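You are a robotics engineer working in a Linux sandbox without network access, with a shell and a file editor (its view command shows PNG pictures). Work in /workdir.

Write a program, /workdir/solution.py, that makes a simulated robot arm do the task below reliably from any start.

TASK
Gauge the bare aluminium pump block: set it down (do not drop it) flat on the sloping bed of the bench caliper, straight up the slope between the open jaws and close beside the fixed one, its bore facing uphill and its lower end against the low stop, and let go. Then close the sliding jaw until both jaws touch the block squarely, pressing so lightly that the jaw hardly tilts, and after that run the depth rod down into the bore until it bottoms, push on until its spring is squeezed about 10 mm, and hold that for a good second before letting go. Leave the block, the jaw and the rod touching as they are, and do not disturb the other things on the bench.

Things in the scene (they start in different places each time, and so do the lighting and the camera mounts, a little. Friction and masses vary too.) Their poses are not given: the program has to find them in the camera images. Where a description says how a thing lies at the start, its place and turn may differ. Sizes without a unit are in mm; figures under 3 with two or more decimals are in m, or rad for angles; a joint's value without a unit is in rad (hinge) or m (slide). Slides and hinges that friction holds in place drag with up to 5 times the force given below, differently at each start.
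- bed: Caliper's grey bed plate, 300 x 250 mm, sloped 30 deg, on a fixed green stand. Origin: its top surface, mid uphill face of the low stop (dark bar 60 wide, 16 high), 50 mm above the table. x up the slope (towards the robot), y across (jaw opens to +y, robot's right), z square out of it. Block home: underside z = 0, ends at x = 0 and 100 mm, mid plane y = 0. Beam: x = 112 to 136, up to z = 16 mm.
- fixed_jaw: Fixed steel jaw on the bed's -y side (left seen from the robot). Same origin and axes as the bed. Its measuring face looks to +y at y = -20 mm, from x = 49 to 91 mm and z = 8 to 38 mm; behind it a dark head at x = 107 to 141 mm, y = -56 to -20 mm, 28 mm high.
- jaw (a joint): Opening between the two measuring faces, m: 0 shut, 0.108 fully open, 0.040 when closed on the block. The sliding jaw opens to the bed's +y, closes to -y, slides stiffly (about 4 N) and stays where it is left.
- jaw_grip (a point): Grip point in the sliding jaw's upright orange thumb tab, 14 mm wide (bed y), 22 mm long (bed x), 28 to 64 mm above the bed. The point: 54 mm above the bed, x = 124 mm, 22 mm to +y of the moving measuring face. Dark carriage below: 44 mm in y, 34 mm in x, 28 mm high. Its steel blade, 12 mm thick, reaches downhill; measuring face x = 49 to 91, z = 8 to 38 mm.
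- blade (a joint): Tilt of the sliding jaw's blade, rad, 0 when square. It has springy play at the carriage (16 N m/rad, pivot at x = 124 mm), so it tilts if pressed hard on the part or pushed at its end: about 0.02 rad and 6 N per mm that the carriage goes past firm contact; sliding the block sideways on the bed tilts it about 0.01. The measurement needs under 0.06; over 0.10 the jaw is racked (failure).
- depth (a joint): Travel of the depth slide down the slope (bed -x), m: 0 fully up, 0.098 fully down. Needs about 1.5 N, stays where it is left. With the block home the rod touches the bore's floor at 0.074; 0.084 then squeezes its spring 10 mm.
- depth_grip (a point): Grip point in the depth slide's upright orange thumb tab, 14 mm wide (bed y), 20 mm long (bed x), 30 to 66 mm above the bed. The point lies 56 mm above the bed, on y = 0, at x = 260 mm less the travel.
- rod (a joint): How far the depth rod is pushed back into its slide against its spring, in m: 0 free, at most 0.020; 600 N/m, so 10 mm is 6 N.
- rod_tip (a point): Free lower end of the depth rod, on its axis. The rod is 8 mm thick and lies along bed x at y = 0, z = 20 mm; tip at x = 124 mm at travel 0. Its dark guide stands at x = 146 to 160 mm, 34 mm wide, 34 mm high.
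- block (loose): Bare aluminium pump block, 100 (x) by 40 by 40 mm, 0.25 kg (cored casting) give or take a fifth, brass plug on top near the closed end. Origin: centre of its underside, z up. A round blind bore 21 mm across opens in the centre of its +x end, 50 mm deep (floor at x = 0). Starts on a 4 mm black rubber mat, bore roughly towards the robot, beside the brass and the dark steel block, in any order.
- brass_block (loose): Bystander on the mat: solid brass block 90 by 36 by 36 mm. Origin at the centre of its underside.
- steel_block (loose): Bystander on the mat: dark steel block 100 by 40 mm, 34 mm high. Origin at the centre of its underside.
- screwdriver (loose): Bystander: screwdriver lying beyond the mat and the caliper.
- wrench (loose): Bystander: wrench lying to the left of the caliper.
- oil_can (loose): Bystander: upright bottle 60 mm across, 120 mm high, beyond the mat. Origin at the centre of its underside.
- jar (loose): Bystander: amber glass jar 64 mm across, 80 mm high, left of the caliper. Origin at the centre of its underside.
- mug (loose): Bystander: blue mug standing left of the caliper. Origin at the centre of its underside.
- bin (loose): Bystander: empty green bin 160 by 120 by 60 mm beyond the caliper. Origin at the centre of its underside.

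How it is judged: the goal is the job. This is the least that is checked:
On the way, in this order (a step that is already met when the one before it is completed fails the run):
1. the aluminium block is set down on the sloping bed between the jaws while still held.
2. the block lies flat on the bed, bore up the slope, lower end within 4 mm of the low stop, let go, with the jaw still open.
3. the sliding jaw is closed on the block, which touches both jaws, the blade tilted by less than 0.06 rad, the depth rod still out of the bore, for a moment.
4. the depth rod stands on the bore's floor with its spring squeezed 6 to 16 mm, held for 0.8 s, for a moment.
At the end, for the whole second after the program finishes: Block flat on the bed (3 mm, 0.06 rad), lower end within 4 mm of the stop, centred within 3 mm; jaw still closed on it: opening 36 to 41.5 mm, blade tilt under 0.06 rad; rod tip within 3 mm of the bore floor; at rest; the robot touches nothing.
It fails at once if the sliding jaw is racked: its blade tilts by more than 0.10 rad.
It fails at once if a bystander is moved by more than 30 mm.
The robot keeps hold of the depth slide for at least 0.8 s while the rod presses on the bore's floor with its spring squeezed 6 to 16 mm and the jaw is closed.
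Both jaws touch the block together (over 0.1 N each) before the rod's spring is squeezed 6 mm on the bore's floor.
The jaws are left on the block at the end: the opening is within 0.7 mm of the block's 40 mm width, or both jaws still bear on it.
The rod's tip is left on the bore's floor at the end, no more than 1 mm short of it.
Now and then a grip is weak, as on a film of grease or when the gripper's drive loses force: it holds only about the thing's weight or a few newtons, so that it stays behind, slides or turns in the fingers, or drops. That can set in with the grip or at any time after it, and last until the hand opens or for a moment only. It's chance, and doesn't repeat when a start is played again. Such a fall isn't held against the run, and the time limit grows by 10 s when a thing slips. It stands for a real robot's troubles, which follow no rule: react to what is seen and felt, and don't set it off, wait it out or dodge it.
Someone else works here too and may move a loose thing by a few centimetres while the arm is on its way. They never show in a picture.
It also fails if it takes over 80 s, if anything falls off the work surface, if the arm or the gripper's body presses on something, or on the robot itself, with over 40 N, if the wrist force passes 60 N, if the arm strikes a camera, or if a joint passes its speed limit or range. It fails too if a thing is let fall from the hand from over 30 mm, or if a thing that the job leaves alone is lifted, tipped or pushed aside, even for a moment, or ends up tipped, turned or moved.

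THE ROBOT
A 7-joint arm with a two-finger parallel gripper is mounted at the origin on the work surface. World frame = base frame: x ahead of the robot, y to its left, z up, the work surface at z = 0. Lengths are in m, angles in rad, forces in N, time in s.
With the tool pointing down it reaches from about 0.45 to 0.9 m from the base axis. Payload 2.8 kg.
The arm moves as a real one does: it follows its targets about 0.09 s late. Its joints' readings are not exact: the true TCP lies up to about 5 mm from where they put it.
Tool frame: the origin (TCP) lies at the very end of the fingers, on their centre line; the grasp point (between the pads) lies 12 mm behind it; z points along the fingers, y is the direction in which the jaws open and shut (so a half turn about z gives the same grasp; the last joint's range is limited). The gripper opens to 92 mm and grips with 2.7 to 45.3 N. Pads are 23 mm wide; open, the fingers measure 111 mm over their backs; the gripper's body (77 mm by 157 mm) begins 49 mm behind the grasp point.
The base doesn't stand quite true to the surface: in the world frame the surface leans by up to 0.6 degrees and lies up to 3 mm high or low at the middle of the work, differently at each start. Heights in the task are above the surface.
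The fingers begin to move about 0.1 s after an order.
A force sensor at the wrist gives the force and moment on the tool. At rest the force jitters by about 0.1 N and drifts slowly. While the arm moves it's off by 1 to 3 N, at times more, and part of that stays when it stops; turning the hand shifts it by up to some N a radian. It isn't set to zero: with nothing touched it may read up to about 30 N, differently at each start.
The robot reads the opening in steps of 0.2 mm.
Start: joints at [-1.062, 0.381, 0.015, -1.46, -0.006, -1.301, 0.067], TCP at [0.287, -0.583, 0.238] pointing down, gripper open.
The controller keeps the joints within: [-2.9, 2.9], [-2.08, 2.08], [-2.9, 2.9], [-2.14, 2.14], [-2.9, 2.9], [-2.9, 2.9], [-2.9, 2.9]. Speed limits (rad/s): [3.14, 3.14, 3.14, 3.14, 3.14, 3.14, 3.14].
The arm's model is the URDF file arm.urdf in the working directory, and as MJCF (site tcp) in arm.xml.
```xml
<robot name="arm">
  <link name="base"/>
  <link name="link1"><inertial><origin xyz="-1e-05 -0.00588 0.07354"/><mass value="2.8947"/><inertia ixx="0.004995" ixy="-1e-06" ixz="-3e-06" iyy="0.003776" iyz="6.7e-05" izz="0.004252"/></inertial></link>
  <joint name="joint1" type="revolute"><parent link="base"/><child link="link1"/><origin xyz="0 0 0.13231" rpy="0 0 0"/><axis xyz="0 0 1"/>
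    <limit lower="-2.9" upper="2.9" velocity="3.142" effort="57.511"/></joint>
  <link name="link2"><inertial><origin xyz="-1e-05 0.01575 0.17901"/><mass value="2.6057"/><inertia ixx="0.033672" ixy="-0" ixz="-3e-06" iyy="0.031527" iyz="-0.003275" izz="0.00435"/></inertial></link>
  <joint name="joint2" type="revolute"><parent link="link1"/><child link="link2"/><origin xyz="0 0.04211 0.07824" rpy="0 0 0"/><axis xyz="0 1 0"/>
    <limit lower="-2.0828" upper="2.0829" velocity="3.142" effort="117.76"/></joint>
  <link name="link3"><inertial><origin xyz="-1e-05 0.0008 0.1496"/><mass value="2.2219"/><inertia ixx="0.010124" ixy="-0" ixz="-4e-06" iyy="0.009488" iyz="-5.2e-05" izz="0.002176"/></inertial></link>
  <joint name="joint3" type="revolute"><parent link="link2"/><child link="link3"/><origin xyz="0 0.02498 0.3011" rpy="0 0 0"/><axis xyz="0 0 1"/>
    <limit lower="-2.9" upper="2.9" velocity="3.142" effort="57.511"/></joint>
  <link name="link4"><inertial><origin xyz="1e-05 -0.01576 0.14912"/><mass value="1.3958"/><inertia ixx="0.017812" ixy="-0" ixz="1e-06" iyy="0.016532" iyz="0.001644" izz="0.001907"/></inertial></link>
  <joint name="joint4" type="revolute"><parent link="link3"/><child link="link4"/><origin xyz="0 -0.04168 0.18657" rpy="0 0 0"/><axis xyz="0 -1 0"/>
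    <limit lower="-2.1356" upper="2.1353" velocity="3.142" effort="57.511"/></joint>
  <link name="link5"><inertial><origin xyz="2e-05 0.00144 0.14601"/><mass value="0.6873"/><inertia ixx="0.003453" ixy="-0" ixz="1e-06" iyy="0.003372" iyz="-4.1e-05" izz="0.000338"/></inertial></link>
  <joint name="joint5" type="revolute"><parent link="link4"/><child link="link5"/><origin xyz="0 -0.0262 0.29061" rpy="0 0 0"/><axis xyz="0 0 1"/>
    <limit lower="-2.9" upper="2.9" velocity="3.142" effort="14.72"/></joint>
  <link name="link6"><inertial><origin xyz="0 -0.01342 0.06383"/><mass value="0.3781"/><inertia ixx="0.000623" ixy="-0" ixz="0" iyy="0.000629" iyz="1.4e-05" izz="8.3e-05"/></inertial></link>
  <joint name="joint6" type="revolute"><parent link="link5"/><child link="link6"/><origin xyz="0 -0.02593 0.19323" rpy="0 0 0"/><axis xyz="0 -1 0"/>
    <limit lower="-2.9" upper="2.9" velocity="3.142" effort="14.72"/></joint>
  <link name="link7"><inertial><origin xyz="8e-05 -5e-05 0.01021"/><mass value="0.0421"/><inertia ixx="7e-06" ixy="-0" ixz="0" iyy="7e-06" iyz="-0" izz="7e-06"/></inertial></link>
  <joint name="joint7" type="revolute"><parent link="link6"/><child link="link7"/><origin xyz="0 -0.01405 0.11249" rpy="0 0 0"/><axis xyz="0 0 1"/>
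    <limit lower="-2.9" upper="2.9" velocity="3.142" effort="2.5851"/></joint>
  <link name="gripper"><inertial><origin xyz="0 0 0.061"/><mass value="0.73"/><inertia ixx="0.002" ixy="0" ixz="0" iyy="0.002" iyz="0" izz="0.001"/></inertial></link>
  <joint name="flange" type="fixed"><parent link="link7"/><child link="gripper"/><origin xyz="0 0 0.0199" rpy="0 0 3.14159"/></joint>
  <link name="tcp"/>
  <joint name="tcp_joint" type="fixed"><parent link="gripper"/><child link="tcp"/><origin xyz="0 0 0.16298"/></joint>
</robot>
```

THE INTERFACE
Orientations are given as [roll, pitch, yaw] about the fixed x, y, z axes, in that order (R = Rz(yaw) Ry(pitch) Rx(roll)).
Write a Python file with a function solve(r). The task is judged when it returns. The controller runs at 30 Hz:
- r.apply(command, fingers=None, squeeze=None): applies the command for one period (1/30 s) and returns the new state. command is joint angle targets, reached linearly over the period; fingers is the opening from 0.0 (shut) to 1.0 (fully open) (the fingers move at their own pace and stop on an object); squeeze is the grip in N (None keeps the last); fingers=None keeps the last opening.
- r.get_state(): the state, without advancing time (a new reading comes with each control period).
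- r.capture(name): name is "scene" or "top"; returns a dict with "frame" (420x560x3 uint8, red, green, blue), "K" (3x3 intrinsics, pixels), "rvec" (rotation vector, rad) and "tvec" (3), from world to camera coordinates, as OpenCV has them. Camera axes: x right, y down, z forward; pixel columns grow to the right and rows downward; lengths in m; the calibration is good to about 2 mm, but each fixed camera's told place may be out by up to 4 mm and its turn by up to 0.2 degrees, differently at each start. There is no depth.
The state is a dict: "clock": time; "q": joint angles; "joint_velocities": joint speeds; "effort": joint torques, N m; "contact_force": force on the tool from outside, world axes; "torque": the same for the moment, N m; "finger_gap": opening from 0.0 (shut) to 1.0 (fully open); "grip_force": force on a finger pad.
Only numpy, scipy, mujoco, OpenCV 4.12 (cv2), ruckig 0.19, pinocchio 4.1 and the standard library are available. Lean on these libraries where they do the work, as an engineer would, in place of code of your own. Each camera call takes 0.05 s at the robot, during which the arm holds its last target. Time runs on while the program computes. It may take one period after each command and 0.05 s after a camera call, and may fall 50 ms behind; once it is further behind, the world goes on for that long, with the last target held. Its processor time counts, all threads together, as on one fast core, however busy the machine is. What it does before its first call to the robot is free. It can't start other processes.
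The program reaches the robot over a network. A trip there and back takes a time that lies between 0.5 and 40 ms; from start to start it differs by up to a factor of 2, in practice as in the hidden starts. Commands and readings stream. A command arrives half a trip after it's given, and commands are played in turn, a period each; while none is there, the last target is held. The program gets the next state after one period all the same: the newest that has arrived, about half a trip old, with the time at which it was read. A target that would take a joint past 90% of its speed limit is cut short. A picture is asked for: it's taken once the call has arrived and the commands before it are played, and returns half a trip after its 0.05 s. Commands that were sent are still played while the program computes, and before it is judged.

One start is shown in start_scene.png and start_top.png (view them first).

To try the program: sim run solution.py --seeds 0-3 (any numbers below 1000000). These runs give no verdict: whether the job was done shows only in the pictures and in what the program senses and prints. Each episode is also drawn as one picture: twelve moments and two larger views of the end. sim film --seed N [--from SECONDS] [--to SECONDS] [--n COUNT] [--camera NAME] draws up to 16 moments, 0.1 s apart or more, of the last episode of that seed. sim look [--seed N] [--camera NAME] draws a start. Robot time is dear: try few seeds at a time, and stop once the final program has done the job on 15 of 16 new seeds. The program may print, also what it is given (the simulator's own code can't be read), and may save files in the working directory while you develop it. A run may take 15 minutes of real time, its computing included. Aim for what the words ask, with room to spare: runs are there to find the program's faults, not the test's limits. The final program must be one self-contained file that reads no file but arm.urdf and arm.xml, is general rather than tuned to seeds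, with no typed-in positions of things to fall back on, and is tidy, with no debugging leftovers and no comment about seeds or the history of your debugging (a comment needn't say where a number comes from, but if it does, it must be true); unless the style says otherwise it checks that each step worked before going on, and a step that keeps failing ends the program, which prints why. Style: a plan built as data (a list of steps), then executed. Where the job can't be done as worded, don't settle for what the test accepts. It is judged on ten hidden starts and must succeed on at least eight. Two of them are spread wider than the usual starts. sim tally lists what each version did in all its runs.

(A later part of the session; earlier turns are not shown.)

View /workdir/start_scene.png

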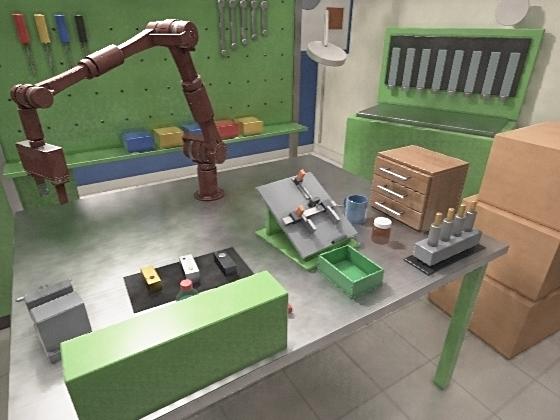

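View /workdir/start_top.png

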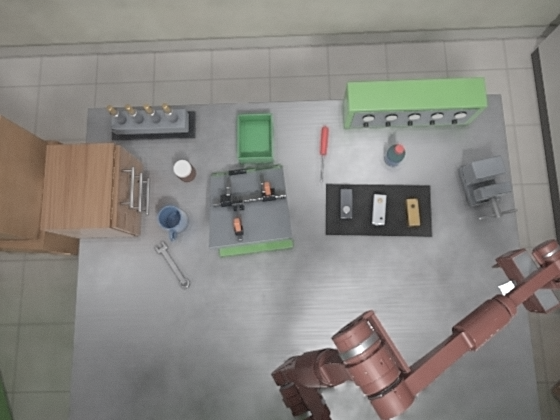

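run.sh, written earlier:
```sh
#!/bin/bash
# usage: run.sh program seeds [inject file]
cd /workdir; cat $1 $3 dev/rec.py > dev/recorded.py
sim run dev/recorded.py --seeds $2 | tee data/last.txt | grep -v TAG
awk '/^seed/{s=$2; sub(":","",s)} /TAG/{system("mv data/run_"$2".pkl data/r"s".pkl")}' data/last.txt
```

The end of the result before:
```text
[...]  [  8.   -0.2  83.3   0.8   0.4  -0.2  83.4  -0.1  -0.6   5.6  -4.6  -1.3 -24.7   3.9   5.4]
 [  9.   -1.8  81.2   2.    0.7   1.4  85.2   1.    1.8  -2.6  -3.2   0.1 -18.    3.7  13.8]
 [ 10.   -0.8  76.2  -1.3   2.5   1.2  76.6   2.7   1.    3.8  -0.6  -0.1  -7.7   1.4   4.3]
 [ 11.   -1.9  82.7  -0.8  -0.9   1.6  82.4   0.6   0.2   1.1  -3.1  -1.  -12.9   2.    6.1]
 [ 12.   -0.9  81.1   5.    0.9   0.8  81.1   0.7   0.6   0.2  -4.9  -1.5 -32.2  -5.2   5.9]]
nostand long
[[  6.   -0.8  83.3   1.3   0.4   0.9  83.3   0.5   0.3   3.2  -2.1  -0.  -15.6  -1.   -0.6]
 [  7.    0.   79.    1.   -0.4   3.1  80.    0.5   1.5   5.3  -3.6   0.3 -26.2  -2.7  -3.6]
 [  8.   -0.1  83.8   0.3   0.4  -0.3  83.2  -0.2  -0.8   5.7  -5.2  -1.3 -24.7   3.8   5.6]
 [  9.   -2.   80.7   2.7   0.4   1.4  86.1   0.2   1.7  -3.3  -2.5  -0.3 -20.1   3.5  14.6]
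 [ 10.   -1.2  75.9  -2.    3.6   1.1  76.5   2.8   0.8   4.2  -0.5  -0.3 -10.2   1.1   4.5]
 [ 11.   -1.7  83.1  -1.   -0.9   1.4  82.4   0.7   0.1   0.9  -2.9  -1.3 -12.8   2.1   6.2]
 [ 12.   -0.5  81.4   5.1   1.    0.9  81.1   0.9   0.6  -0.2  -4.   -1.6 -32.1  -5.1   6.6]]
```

```bash
cd /workdir; PYTHONPATH=dev python - <<'E'
from ed import *
rep("LOW_GRIP_X = -29 * MM ","LOW_GRIP_X = -26 * MM ")
rep('''    arm, down = job.arm, -job.bed[:3, 2]
    middle''','''    arm, downhill, down = job.arm, -job.bed[:3, 0], -job.bed[:3, 2]
    middle''')
rep('''    """Set the block down between the stop and the beam, stepping off whatever it lands on."""''',
'''    """Set the block down between the jaws, clear of stop and beam, and ease it to the stop."""''')
between("        spot = middle\n","\n\ndef seat_block",'''        lower_block(job, middle, start)
        height = 0
    arm.relax(down)
    arm.touch(downhill, 0.012, 15 * MM, 3.5, arm.side_force)
    x, y, _ = place_in(job.bed, arm.pose @ np.linalg.inv(job.grip))
    print("DBG stop", x / MM)
    arm.relax(downhill)
    arm.release(BLOCK_WIDTH + 8 * MM, speed=0.03)
    job.block = job.bed @ pose(np.clip(x, 46 * MM, 54 * MM), y, np.clip(height, -4 * MM, 5 * MM))
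    job.block_on_bed = True
''')
rep("arm.relax(-across, clearance=1 * MM)","arm.relax(-across, clearance=0.4 * MM)")
rep("arm.relax(-uphill, clearance=0.3 * MM)","arm.relax(-uphill)")
rep("HOLD_TIME = 1.5\n","HOLD_TIME = 1.5\nSIGHT = 5.5 * MM            # under two pixels: finer errors are left to touch\n")
rep("abs(x - BLOCK_LENGTH / 2) < 4 * MM and abs(y) < 5 * MM and abs(yaw) < 0.08","max(abs(x - BLOCK_LENGTH / 2), abs(y)) < SIGHT and abs(yaw) < 0.08")
rep("or opening() < BLOCK_WIDTH - 4 * MM)","or opening() < BLOCK_WIDTH - 7 * MM)")
rep("abs(opening() - BLOCK_WIDTH) < 4 * MM,","opening() < BLOCK_WIDTH + 2.5 * MM,")
rep("FLOOR_TRAVEL + ROD_SQUEEZE + 2 * MM)","FLOOR_TRAVEL + 16 * MM)")
rep("abs(floor - FLOOR_TRAVEL) < 9 * MM","abs(floor - FLOOR_TRAVEL) < 11 * MM")
between("    require(abs(opening - BLOCK_WIDTH) < 3","    print(f\"Done",'''    errors = abs(opening - BLOCK_WIDTH), FLOOR_TRAVEL - travel, abs(x - BLOCK_LENGTH / 2), abs(y)
    require(max(errors) < SIGHT, f"the cameras show {seen}")
''')
save()
E
cat > dev/inj.py <<'E'

# (grip number, delay, duration, kind) keyed by the top camera's tag
_PLANS={'0.02603':[(1,2.3,.4,'drop'),(4,1.2,9,'weak')], '-0.00110':[(1,4.7,.4,'drop'),(4,4.6,9,'weak')], '0.02627':[(1,3.1,.4,'drop'),(3,1.0,9,'weak')]}
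def _inject(s,fingers,squeeze):
    st=s.r.get_state(); t=st['clock']; d=s.__dict__
    tag='%.5f'%s.caps[0][2]['tvec'][0]
    if fingers==0 and not d.get('shut'): d['n']=d.get('n',0)+1; d['t0']=t
    d['shut']=fingers==0
    for n,a,b,kind in _PLANS.get(tag,[]):
        if d['shut'] and d['n']==n and a<t-d['t0']<a+b:
            if kind=='drop': fingers=.452
            else: squeeze=2.7
    return fingers,squeeze
E
dev/run.sh solution.py 13-15 dev/inj.py
```

```text
seed 13: ran (14.81 s, 2.92 s of it while the program computed)
  peaks (forces smoothed over 0.04 s; joint_speed as a share of its limit): {'wrist_N': 3.19, 'joint_speed': 0.42}
  printed:
      0.5 DBG caliper [0.6406 0.1969 0.0498 3.0498 0.1019 0.0147] [ 0.0195 -0.4876 -0.2997 -0.2673]
      0.9 DBG block 3.6760938 [ 0.4741 -0.3706  0.    ] [-0.945 -0.327]
      6.3 DBG tipping -0.020032784052085577
      8.1 carry: the grip was lost
     11.1 DBG block -0.31047612 [ 0.4608 -0.4623  0.    ] [-0.9916  0.1296]
     11.2 DBG block 0.5397465 [0.0397 0.116  0.    ] [-0.8512  0.1653]
     11.4 DBG block -0.9659441 [0.5889 0.0132 0.    ] [-0.609   0.7932]
     11.4 find_block: the block is not to be seen lying flat with its plug up
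     11.8 DBG block -0.3966041 [ 0.461  -0.4623  0.    ] [-0.9916  0.1296]
     11.9 DBG block 0.48748457 [0.0851 0.1099 0.    ] [ 0.8617 -0.0869]
     12.2 DBG block -0.9979804 [0.5893 0.0136 0.    ] [-0.5766  0.817 ]
     12.2 find_block: the block is not to be seen lying flat with its plug up
     12.5 DBG block -0.24598688 [ 0.4605 -0.4622  0.    ] [-0.9917  0.1288]
     12.6 DBG block 0.5337513 [0.0827 0.1111 0.    ] [ 0.8663 -0.0195]
     12.8 DBG block -0.6953319 [0.5893 0.0133 0.    ] [-0.6017  0.7987]
     12.8 find_block: the block is not to be seen lying flat with its plug up
     13.2 DBG block 0.19987343 [ 0.4601 -0.4623  0.    ] [ 0.9917 -0.1287]
     13.3 DBG block 0.51287484 [ 0.0821  0.111  -0.    ] [ 0.8667 -0.0085]
     13.5 DBG block 0.09404309 [0.5898 0.0166 0.    ] [-0.5357  0.8444]
     13.5 find_block: the block is not to be seen lying flat with its plug up
     13.5 Stopping: find_block failed 4 times.
seed 14: ran (58.29 s, 0.98 s of it while the program computed)
  peaks (forces smoothed over 0.04 s; joint_speed as a share of its limit): {'wrist_N': 20.03, 'joint_speed': 0.48}
  printed:
      0.5 DBG caliper [0.6676 0.1863 0.0496 3.3019 0.1024 0.0067] [-0.3375 -0.4309 -0.2132  0.1892]
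      0.9 DBG block 3.0700924 [ 0.5706 -0.1903  0.    ] [-0.9995  0.0304]
      6.1 DBG tipping -0.02044698303986349
     10.7 DBG down [56. 22.] 20.250611497378806 [ 24.1023 -15.1617]
     12.2 DBG down [51. 22.] 20.620023488442264 [-36.9394 -11.7344]
     13.8 DBG down [56. 22.] 20.259460385005795 [  8.8881 -20.2568]
     16.0 DBG stop 56.00722232285282
     21.9 DBG seat 5.07589215900898 [27.8873  5.1079 12.056 ]
     24.8 DBG check 47.28670787460111 0.9158857456603317 -0.03736802925658398 2.9853208
     27.0 DBG jaw 101.9959477582369 102.43803116377644
     31.3 DBG closed 38.8779024816078 5.607013012283871
     36.7 DBG depth 8.050271800087458 6.7377209395558815
     43.2 gauge_depth: the grip was lost
     45.9 DBG depth 85.91895168823173 86.11405177427952
     51.8 DBG floor 75.58226205465054 10.073493546617726 10.143780816207082
     57.0 Done. The cameras show opening 40.2 mm, depth travel 83.2 mm, block 1.8 mm from the stop, 1.5 mm off centre.
seed 15: ran (15.51 s, 2.92 s of it while the program computed)
  peaks (forces smoothed over 0.04 s; joint_speed as a share of its limit): {'wrist_N': 3.04, 'joint_speed': 0.43}
  printed:
      0.6 DBG caliper [0.629  0.1212 0.049  2.9645 0.104  0.0053] [-0.2265 -0.1251 -0.2288  0.6792]
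      0.9 DBG block 2.773323 [ 0.412  -0.2284  0.    ] [-0.9595  0.2816]
      6.0 DBG tipping -0.01610276892437425
      8.7 carry: the grip was lost
     11.8 DBG block -0.011014892 [ 0.2983 -0.3529  0.    ] [0.1842 0.9829]
     12.0 DBG block 0.46841538 [-0.0354  0.0184  0.    ] [-0.1858 -0.9826]
     12.2 DBG block 0.22753516 [0.7398 0.0508 0.    ] [-0.9909  0.1349]
     12.2 find_block: the block is not to be seen lying flat with its plug up
     12.5 DBG block -0.02412682 [ 0.298 -0.356  0.   ] [-0.1853 -0.9827]
     12.7 DBG block -0.0039173523 [-0.0345 -0.0157  0.    ] [0.2327 0.972 ]
     12.8 DBG block 0.16378441 [0.7396 0.051  0.    ] [-0.9906  0.1366]
     12.8 find_block: the block is not to be seen lying flat with its plug up
     13.2 DBG block 0.015774067 [ 0.298  -0.3558  0.    ] [0.1861 0.9825]
     13.3 DBG block 0.40413046 [-0.0352  0.0307  0.    ] [-0.1314 -0.991 ]
     13.5 DBG block 0.40774623 [0.7396 0.051  0.    ] [-0.9904  0.138 ]
     13.5 find_block: the block is not to be seen lying flat with its plug up
     13.8 DBG block 0.008662441 [ 0.298 -0.356  0.   ] [0.1861 0.9825]
     14.0 DBG block 0.028825156 [ 0.0184  0.1014 -0.    ] [-0.8495  0.1685]
     14.2 DBG block 0.17204642 [0.7395 0.051  0.    ] [-0.9904  0.138 ]
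     14.2 find_block: the block is not to be seen lying flat with its plug up
     14.2 Stopping: find_block failed 4 times.
seed 13 drawn, picture: /workdir/pics/film_37_13.png
seed 14 drawn, picture: /workdir/pics/film_37_14.png
seed 15 drawn, picture: /workdir/pics/film_37_15.png
3 run
```

```bash
cd /workdir; cat > dev/last.py <<'E'
import sys,pickle,numpy as np,cv2
rows=[]
for s in sys.argv[1:]:
    log,caps,marks=pickle.load(open('/workdir/data/r%s.pkl'%s,'rb'))
    t=[c for n,_,c in caps if n=='top'][-1]['frame'][100:280,180:420]; u=[c for n,_,c in caps if n=='scene'][-1]['frame'][150:330,170:410]
    rows.append(cv2.resize(np.hstack([t,u]),None,fx=4,fy=4,interpolation=cv2.INTER_CUBIC))
cv2.imwrite('/workdir/pics/z.png',np.vstack(rows)[...,::-1])
E
python dev/last.py 13 15; python dev/plot.py 14 3.3 8 46
```

View /workdir/pics/z.png

View /workdir/pics/p14.png

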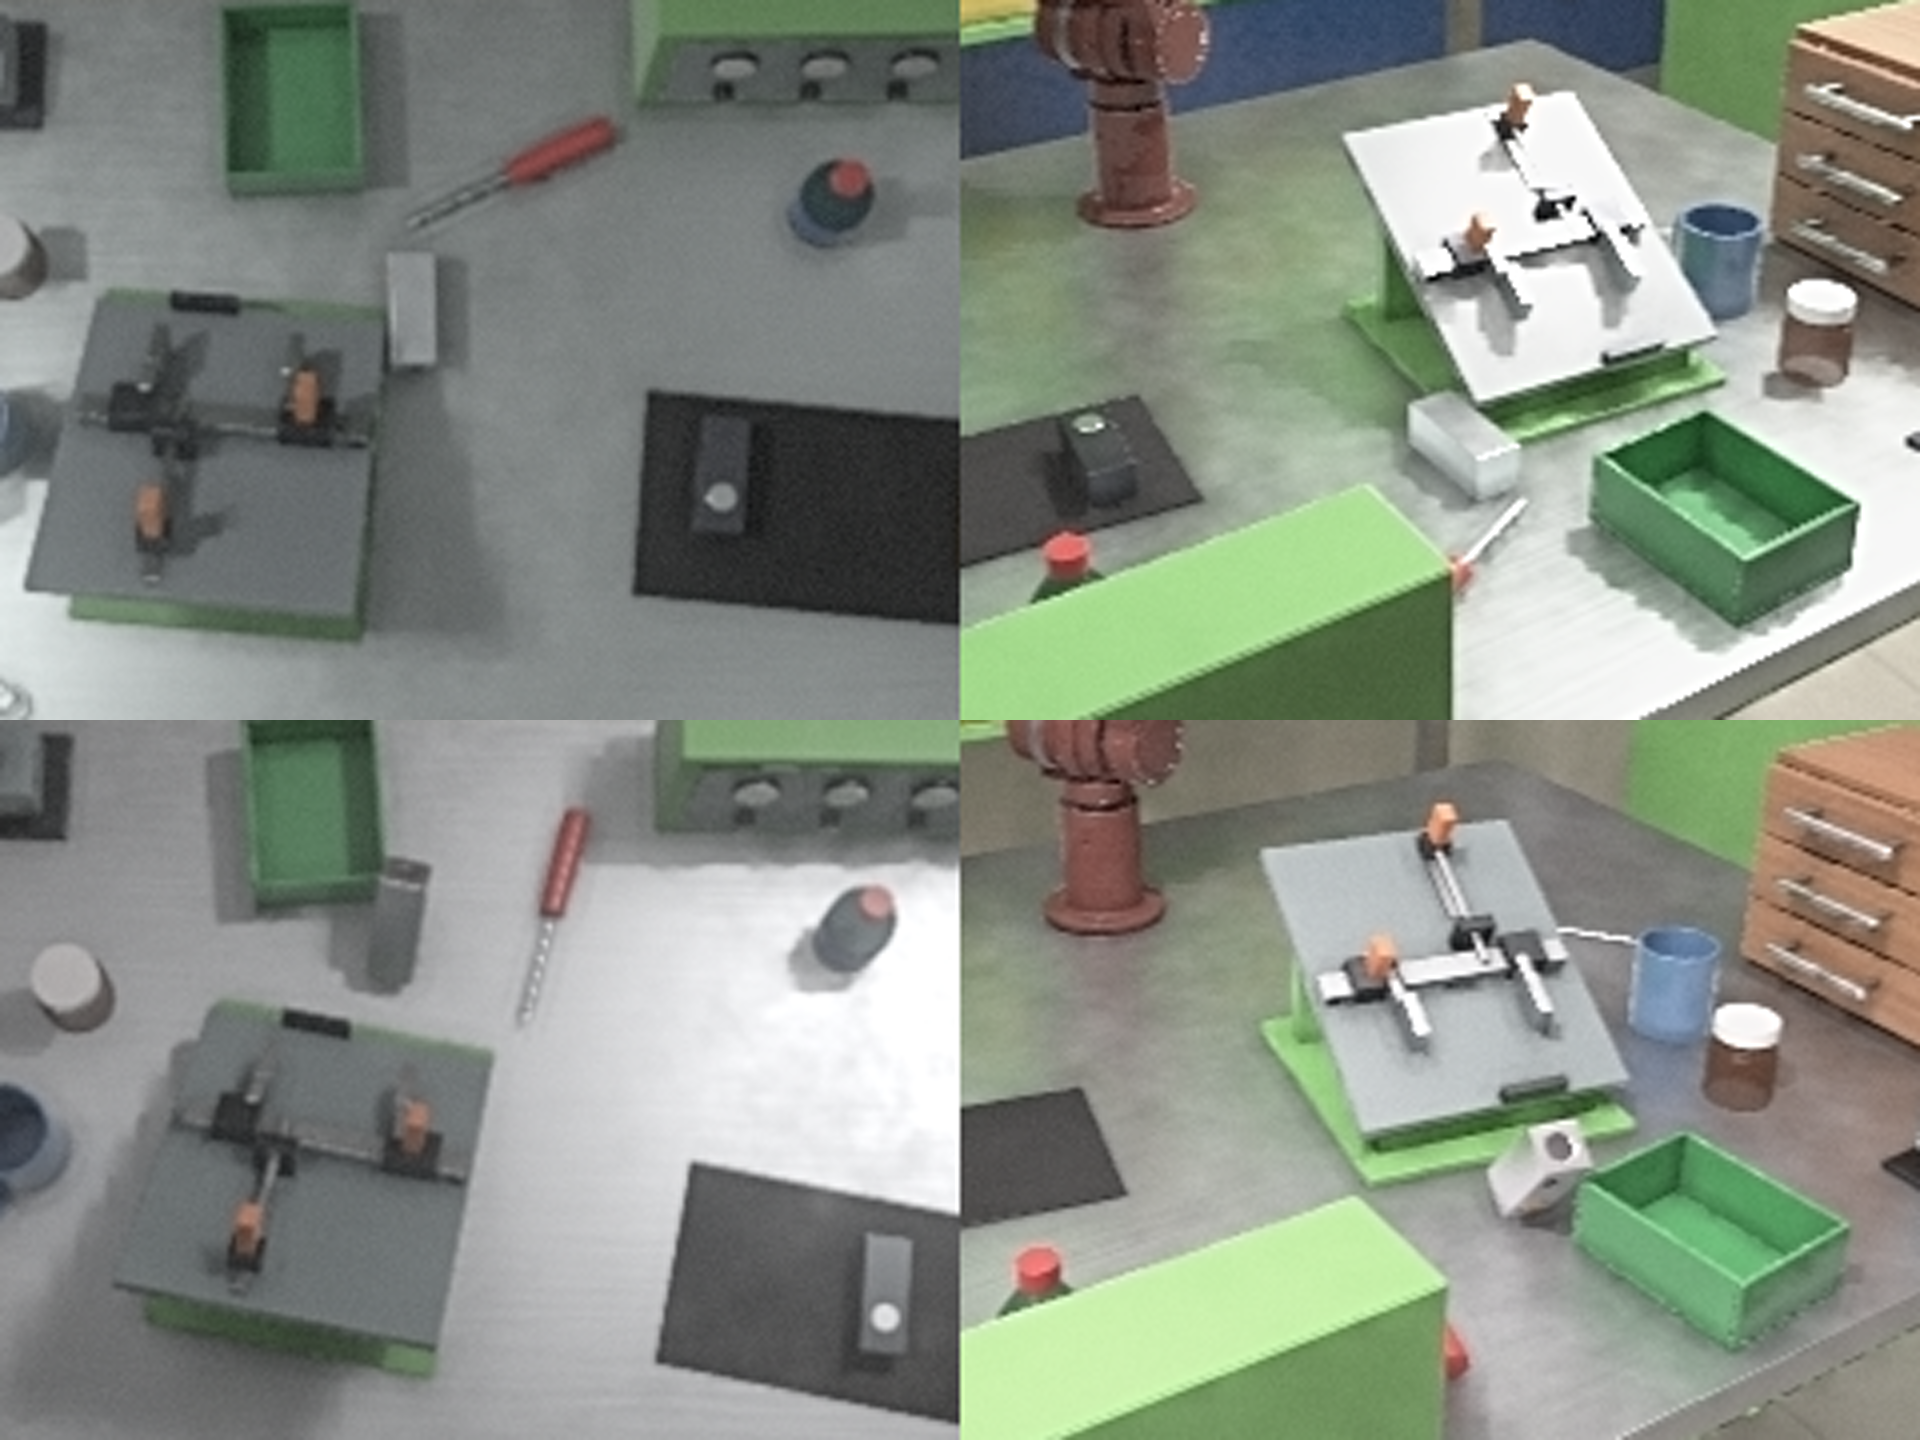

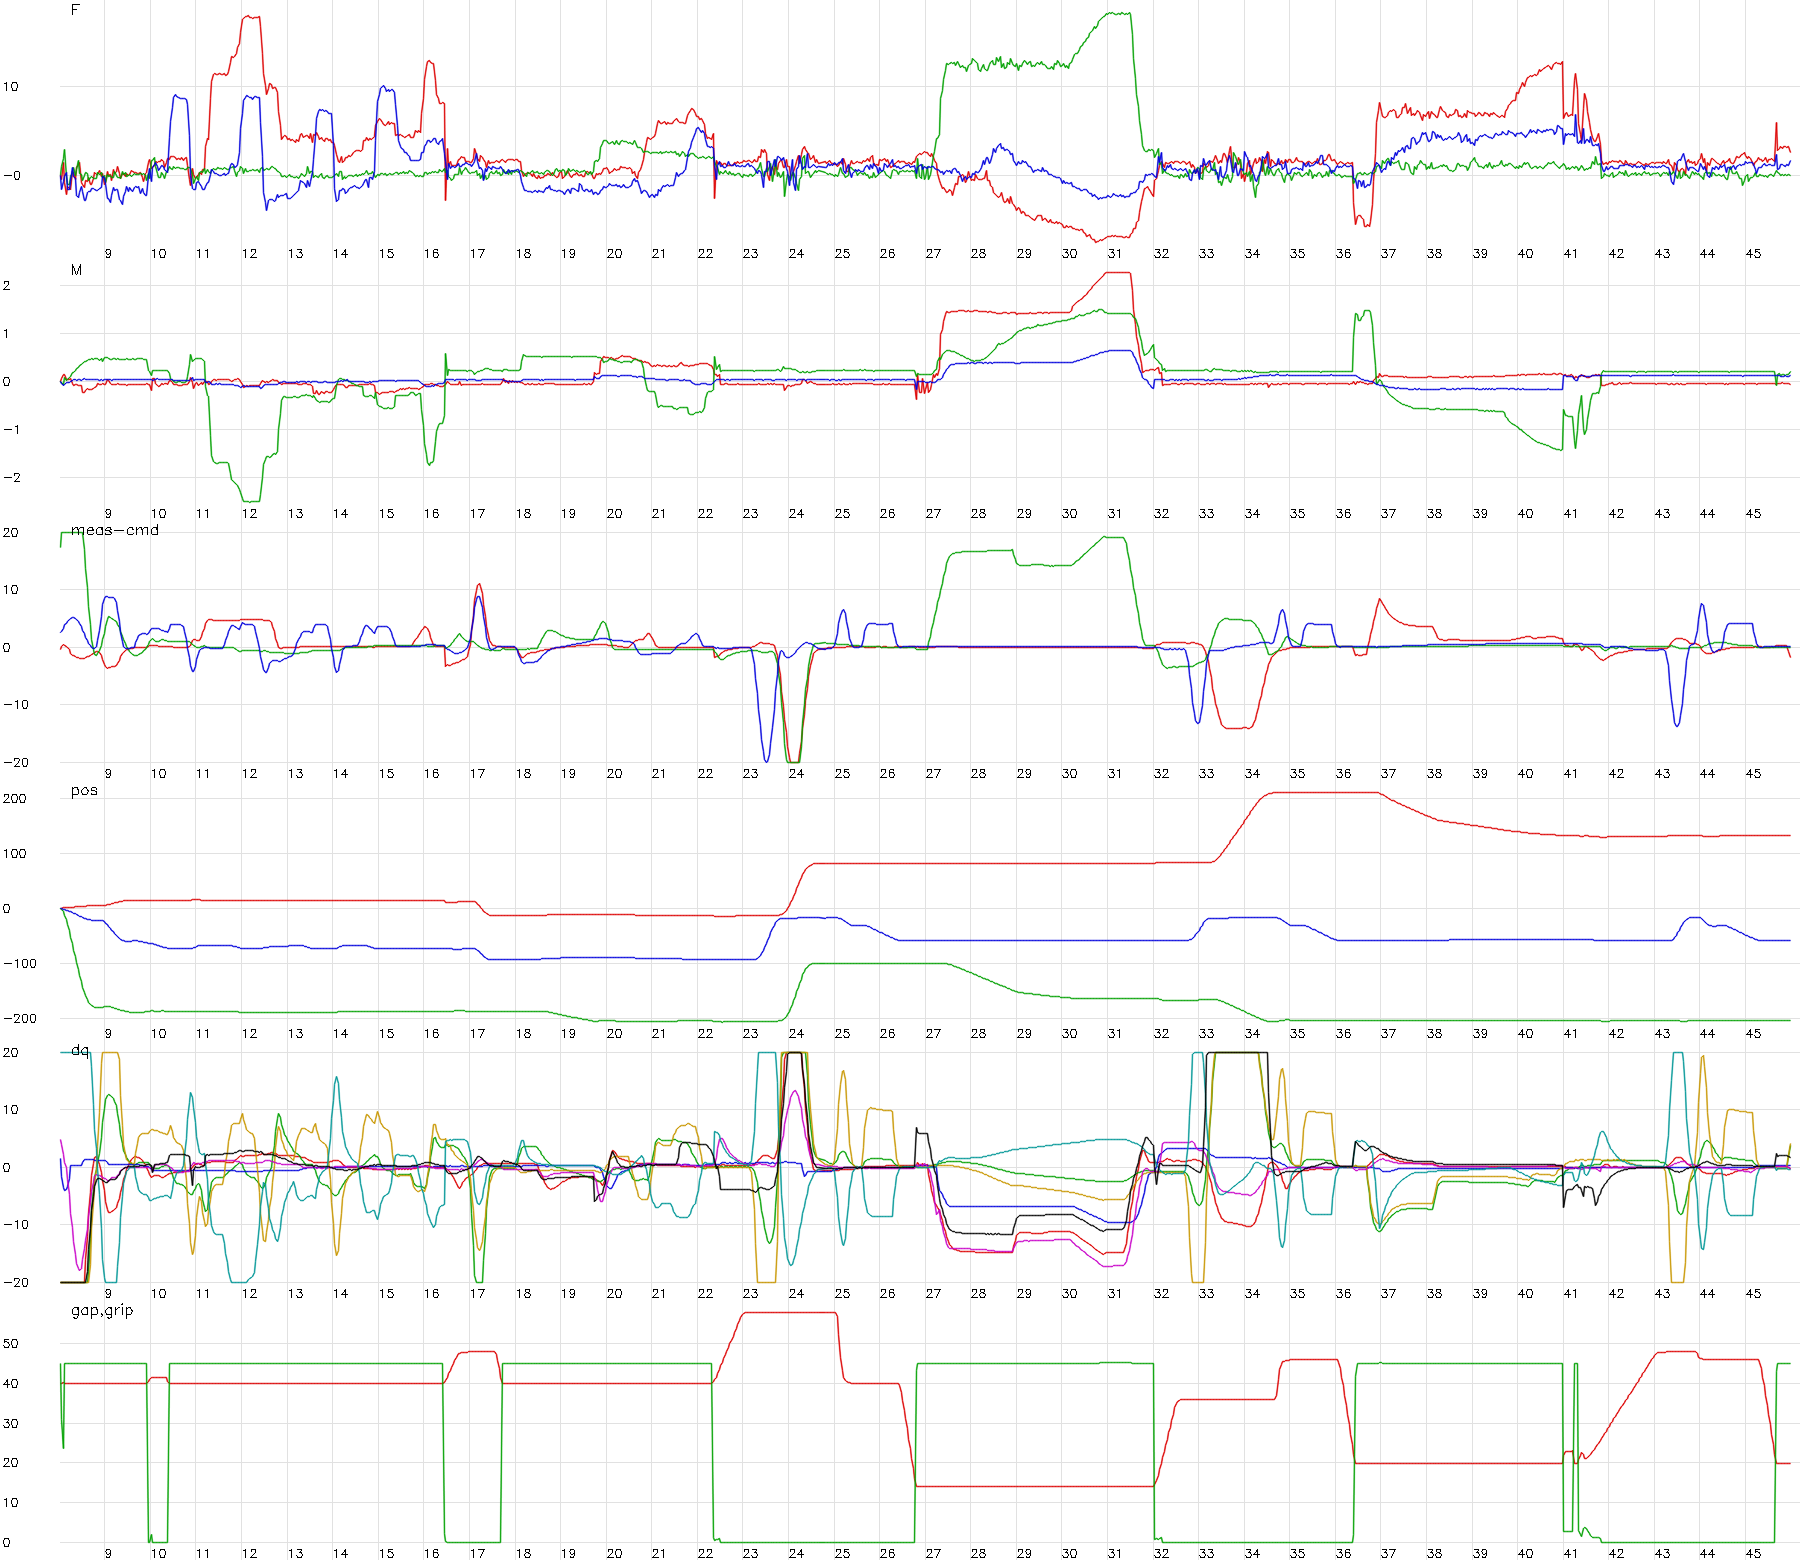

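```bash
cd /workdir; python - <<'E'
import pickle,glob,numpy as np
for s in range(6,16):
    log,_,_=pickle.load(open('data/r%d.pkl'%s,'rb'))
    print(s,[(round(l[3]['clock'],2),round(l[3]['grip_force'])) for i,l in enumerate(log) if i>8 and all(k[1]==0 for k in log[i-8:i+1]) and l[3]['grip_force']<40][:14])
E
PYTHONPATH=dev python - <<'E'
from ed import *
between("    def move(self, *goals","        for period in range(end):",'''    def move(self, *goals, speed=0.35, overlap=0.2):
        """Move in straight legs through the goals; legs overlap (s), which rounds the corners."""
        start, legs, first, end = self.target, [], 0, 0
        for a, b in zip((start, *goals), goals):
            offset = b[:3, 3] - a[:3, 3]
            turn = Rotation.from_matrix(b[:3, :3] @ a[:3, :3].T)
            shares = profile([np.linalg.norm(offset), turn.magnitude()],
                             np.array([speed, 1.5]), np.array([1.0, 4.0]))
            first = end - min(round(overlap / DT), (end - first) // 2, len(shares) // 2)
            end = first + len(shares)
            legs.append((np.arange(first, end), shares, offset, turn))
''')
rep("beside @ job.grip, over @ job.grip)","beside @ job.grip, over @ job.grip, overlap=0.45)")
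save()
E
sed -i "s/^_PLANS=.*/_PLANS={'0.02603':[(1,1.75,.3,'drop'),(4,1.2,9,'weak')], '0.02627':[(1,3.3,.5,'drop'),(2,1.3,9,'weak')]}/" dev/inj.py
dev/run.sh solution.py 13,15 dev/inj.py; python dev/last.py 13 15
```

View /workdir/pics/z.png

```text
6 [(9.04, 35), (9.07, 22), (9.11, 20)]
7 []
8 []
9 []
10 []
11 []
12 []
13 []
14 [(8.05, 31), (8.08, 23), (41.01, 3), (41.04, 3), (41.08, 3), (41.11, 3), (41.14, 3), (41.17, 3), (41.21, 3)]
15 []
seed 13: ran (13.94 s, 2.82 s of it while the program computed)
  peaks (forces smoothed over 0.04 s; joint_speed as a share of its limit): {'wrist_N': 3.19, 'joint_speed': 0.42}
  printed:
      0.5 DBG caliper [0.6406 0.1969 0.0498 3.0498 0.1019 0.0147] [ 0.0195 -0.4876 -0.2997 -0.2673]
      0.9 DBG block 3.6760938 [ 0.4741 -0.3706  0.    ] [-0.945 -0.327]
      6.3 DBG tipping -0.020032784052085577
      7.5 carry: the grip was lost
     10.3 DBG block -0.14787465 [ 0.4606 -0.4623  0.    ] [-0.9918  0.1282]
     10.5 DBG block 0.4775022 [ 0.0849  0.1099 -0.    ] [ 0.8634 -0.0671]
     10.7 DBG block -0.20250161 [ 0.4409 -0.3725  0.    ] [0.9085 0.4178]
     10.7 find_block: the block is not to be seen lying flat with its plug up
     11.0 DBG block 0.19388913 [ 0.4601 -0.4621  0.    ] [ 0.9923 -0.124 ]
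     11.1 DBG block 0.5483542 [0.0828 0.1114 0.    ] [ 0.8653 -0.0403]
     11.3 DBG block 0.043965224 [ 0.5884 -0.3733  0.    ] [-0.1019  0.9948]
     11.3 find_block: the block is not to be seen lying flat with its plug up
     11.7 DBG block 0.16496459 [ 0.4602 -0.4621  0.    ] [ 0.9918 -0.1277]
     11.8 DBG block 0.5043227 [ 0.0845  0.1103 -0.    ] [ 0.8627 -0.0763]
     12.0 DBG block 0.12850185 [ 0.5892 -0.3736  0.    ] [-0.1179  0.993 ]
     12.0 find_block: the block is not to be seen lying flat with its plug up
     12.3 DBG block 0.21663466 [ 0.4594 -0.462   0.    ] [ 0.9924 -0.1232]
     12.5 DBG block 0.48327747 [0.0848 0.1101 0.    ] [ 0.863  -0.0718]
     12.6 DBG block 0.09360276 [ 0.5888 -0.3737  0.    ] [-0.1111  0.9938]
     12.6 find_block: the block is not to be seen lying flat with its plug up
     12.6 Stopping: find_block failed 4 times.
seed 15: ran (16.16 s, 2.8 s of it while the program computed)
  peaks (forces smoothed over 0.04 s; joint_speed as a share of its limit): {'wrist_N': 3.04, 'joint_speed': 0.43}
  printed:
      0.6 DBG caliper [0.629  0.1212 0.049  2.9645 0.104  0.0053] [-0.2265 -0.1251 -0.2288  0.6792]
      0.9 DBG block 2.8169901 [ 0.4119 -0.2284  0.    ] [-0.9594  0.2822]
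      6.0 DBG tipping -0.020884003755985456
      9.0 set_down: the grip was lost
     12.5 DBG block 0.028156722 [ 0.2982 -0.353   0.    ] [0.1844 0.9828]
     12.7 DBG block 0.5697907 [0.0719 0.1039 0.    ] [ 0.8664 -0.0473]
     12.9 DBG block 0.06582538 [ 0.414  -0.2265  0.    ] [ 0.9796 -0.2012]
     12.9 find_block: the block is not to be seen lying flat with its plug up
     13.2 DBG block 0.023633312 [ 0.2979 -0.356   0.    ] [-0.186  -0.9825]
     13.3 DBG block 0.71809596 [ 0.1303  0.0991 -0.    ] [-0.863   0.0805]
     13.5 DBG block 0.1698606 [ 0.4134 -0.2264  0.    ] [ 0.9811 -0.1934]
     13.5 find_block: the block is not to be seen lying flat with its plug up
     13.9 DBG block 0.008875318 [ 0.298 -0.356  0.   ] [0.1864 0.9825]
     14.0 DBG block 0.6254148 [0.1288 0.0984 0.    ] [-0.8679  0.0276]
     14.2 DBG block 0.056770734 [ 0.4128 -0.2267  0.    ] [ 0.9796 -0.2008]
     14.2 find_block: the block is not to be seen lying flat with its plug up
     14.5 DBG block -0.005064928 [ 0.298  -0.3559  0.    ] [-0.1853 -0.9827]
     14.7 DBG block 0.39673394 [-0.0356  0.0631 -0.    ] [-0.1256 -0.9916]
     14.8 DBG block 0.16762863 [ 0.4125 -0.2293  0.    ] [ 0.9821 -0.1881]
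     14.8 find_block: the block is not to be seen lying flat with its plug up
     14.8 Stopping: find_block failed 4 times.
seed 13 drawn, picture: /workdir/pics/film_39_13.png
seed 15 drawn, picture: /workdir/pics/film_39_15.png
2 run
```

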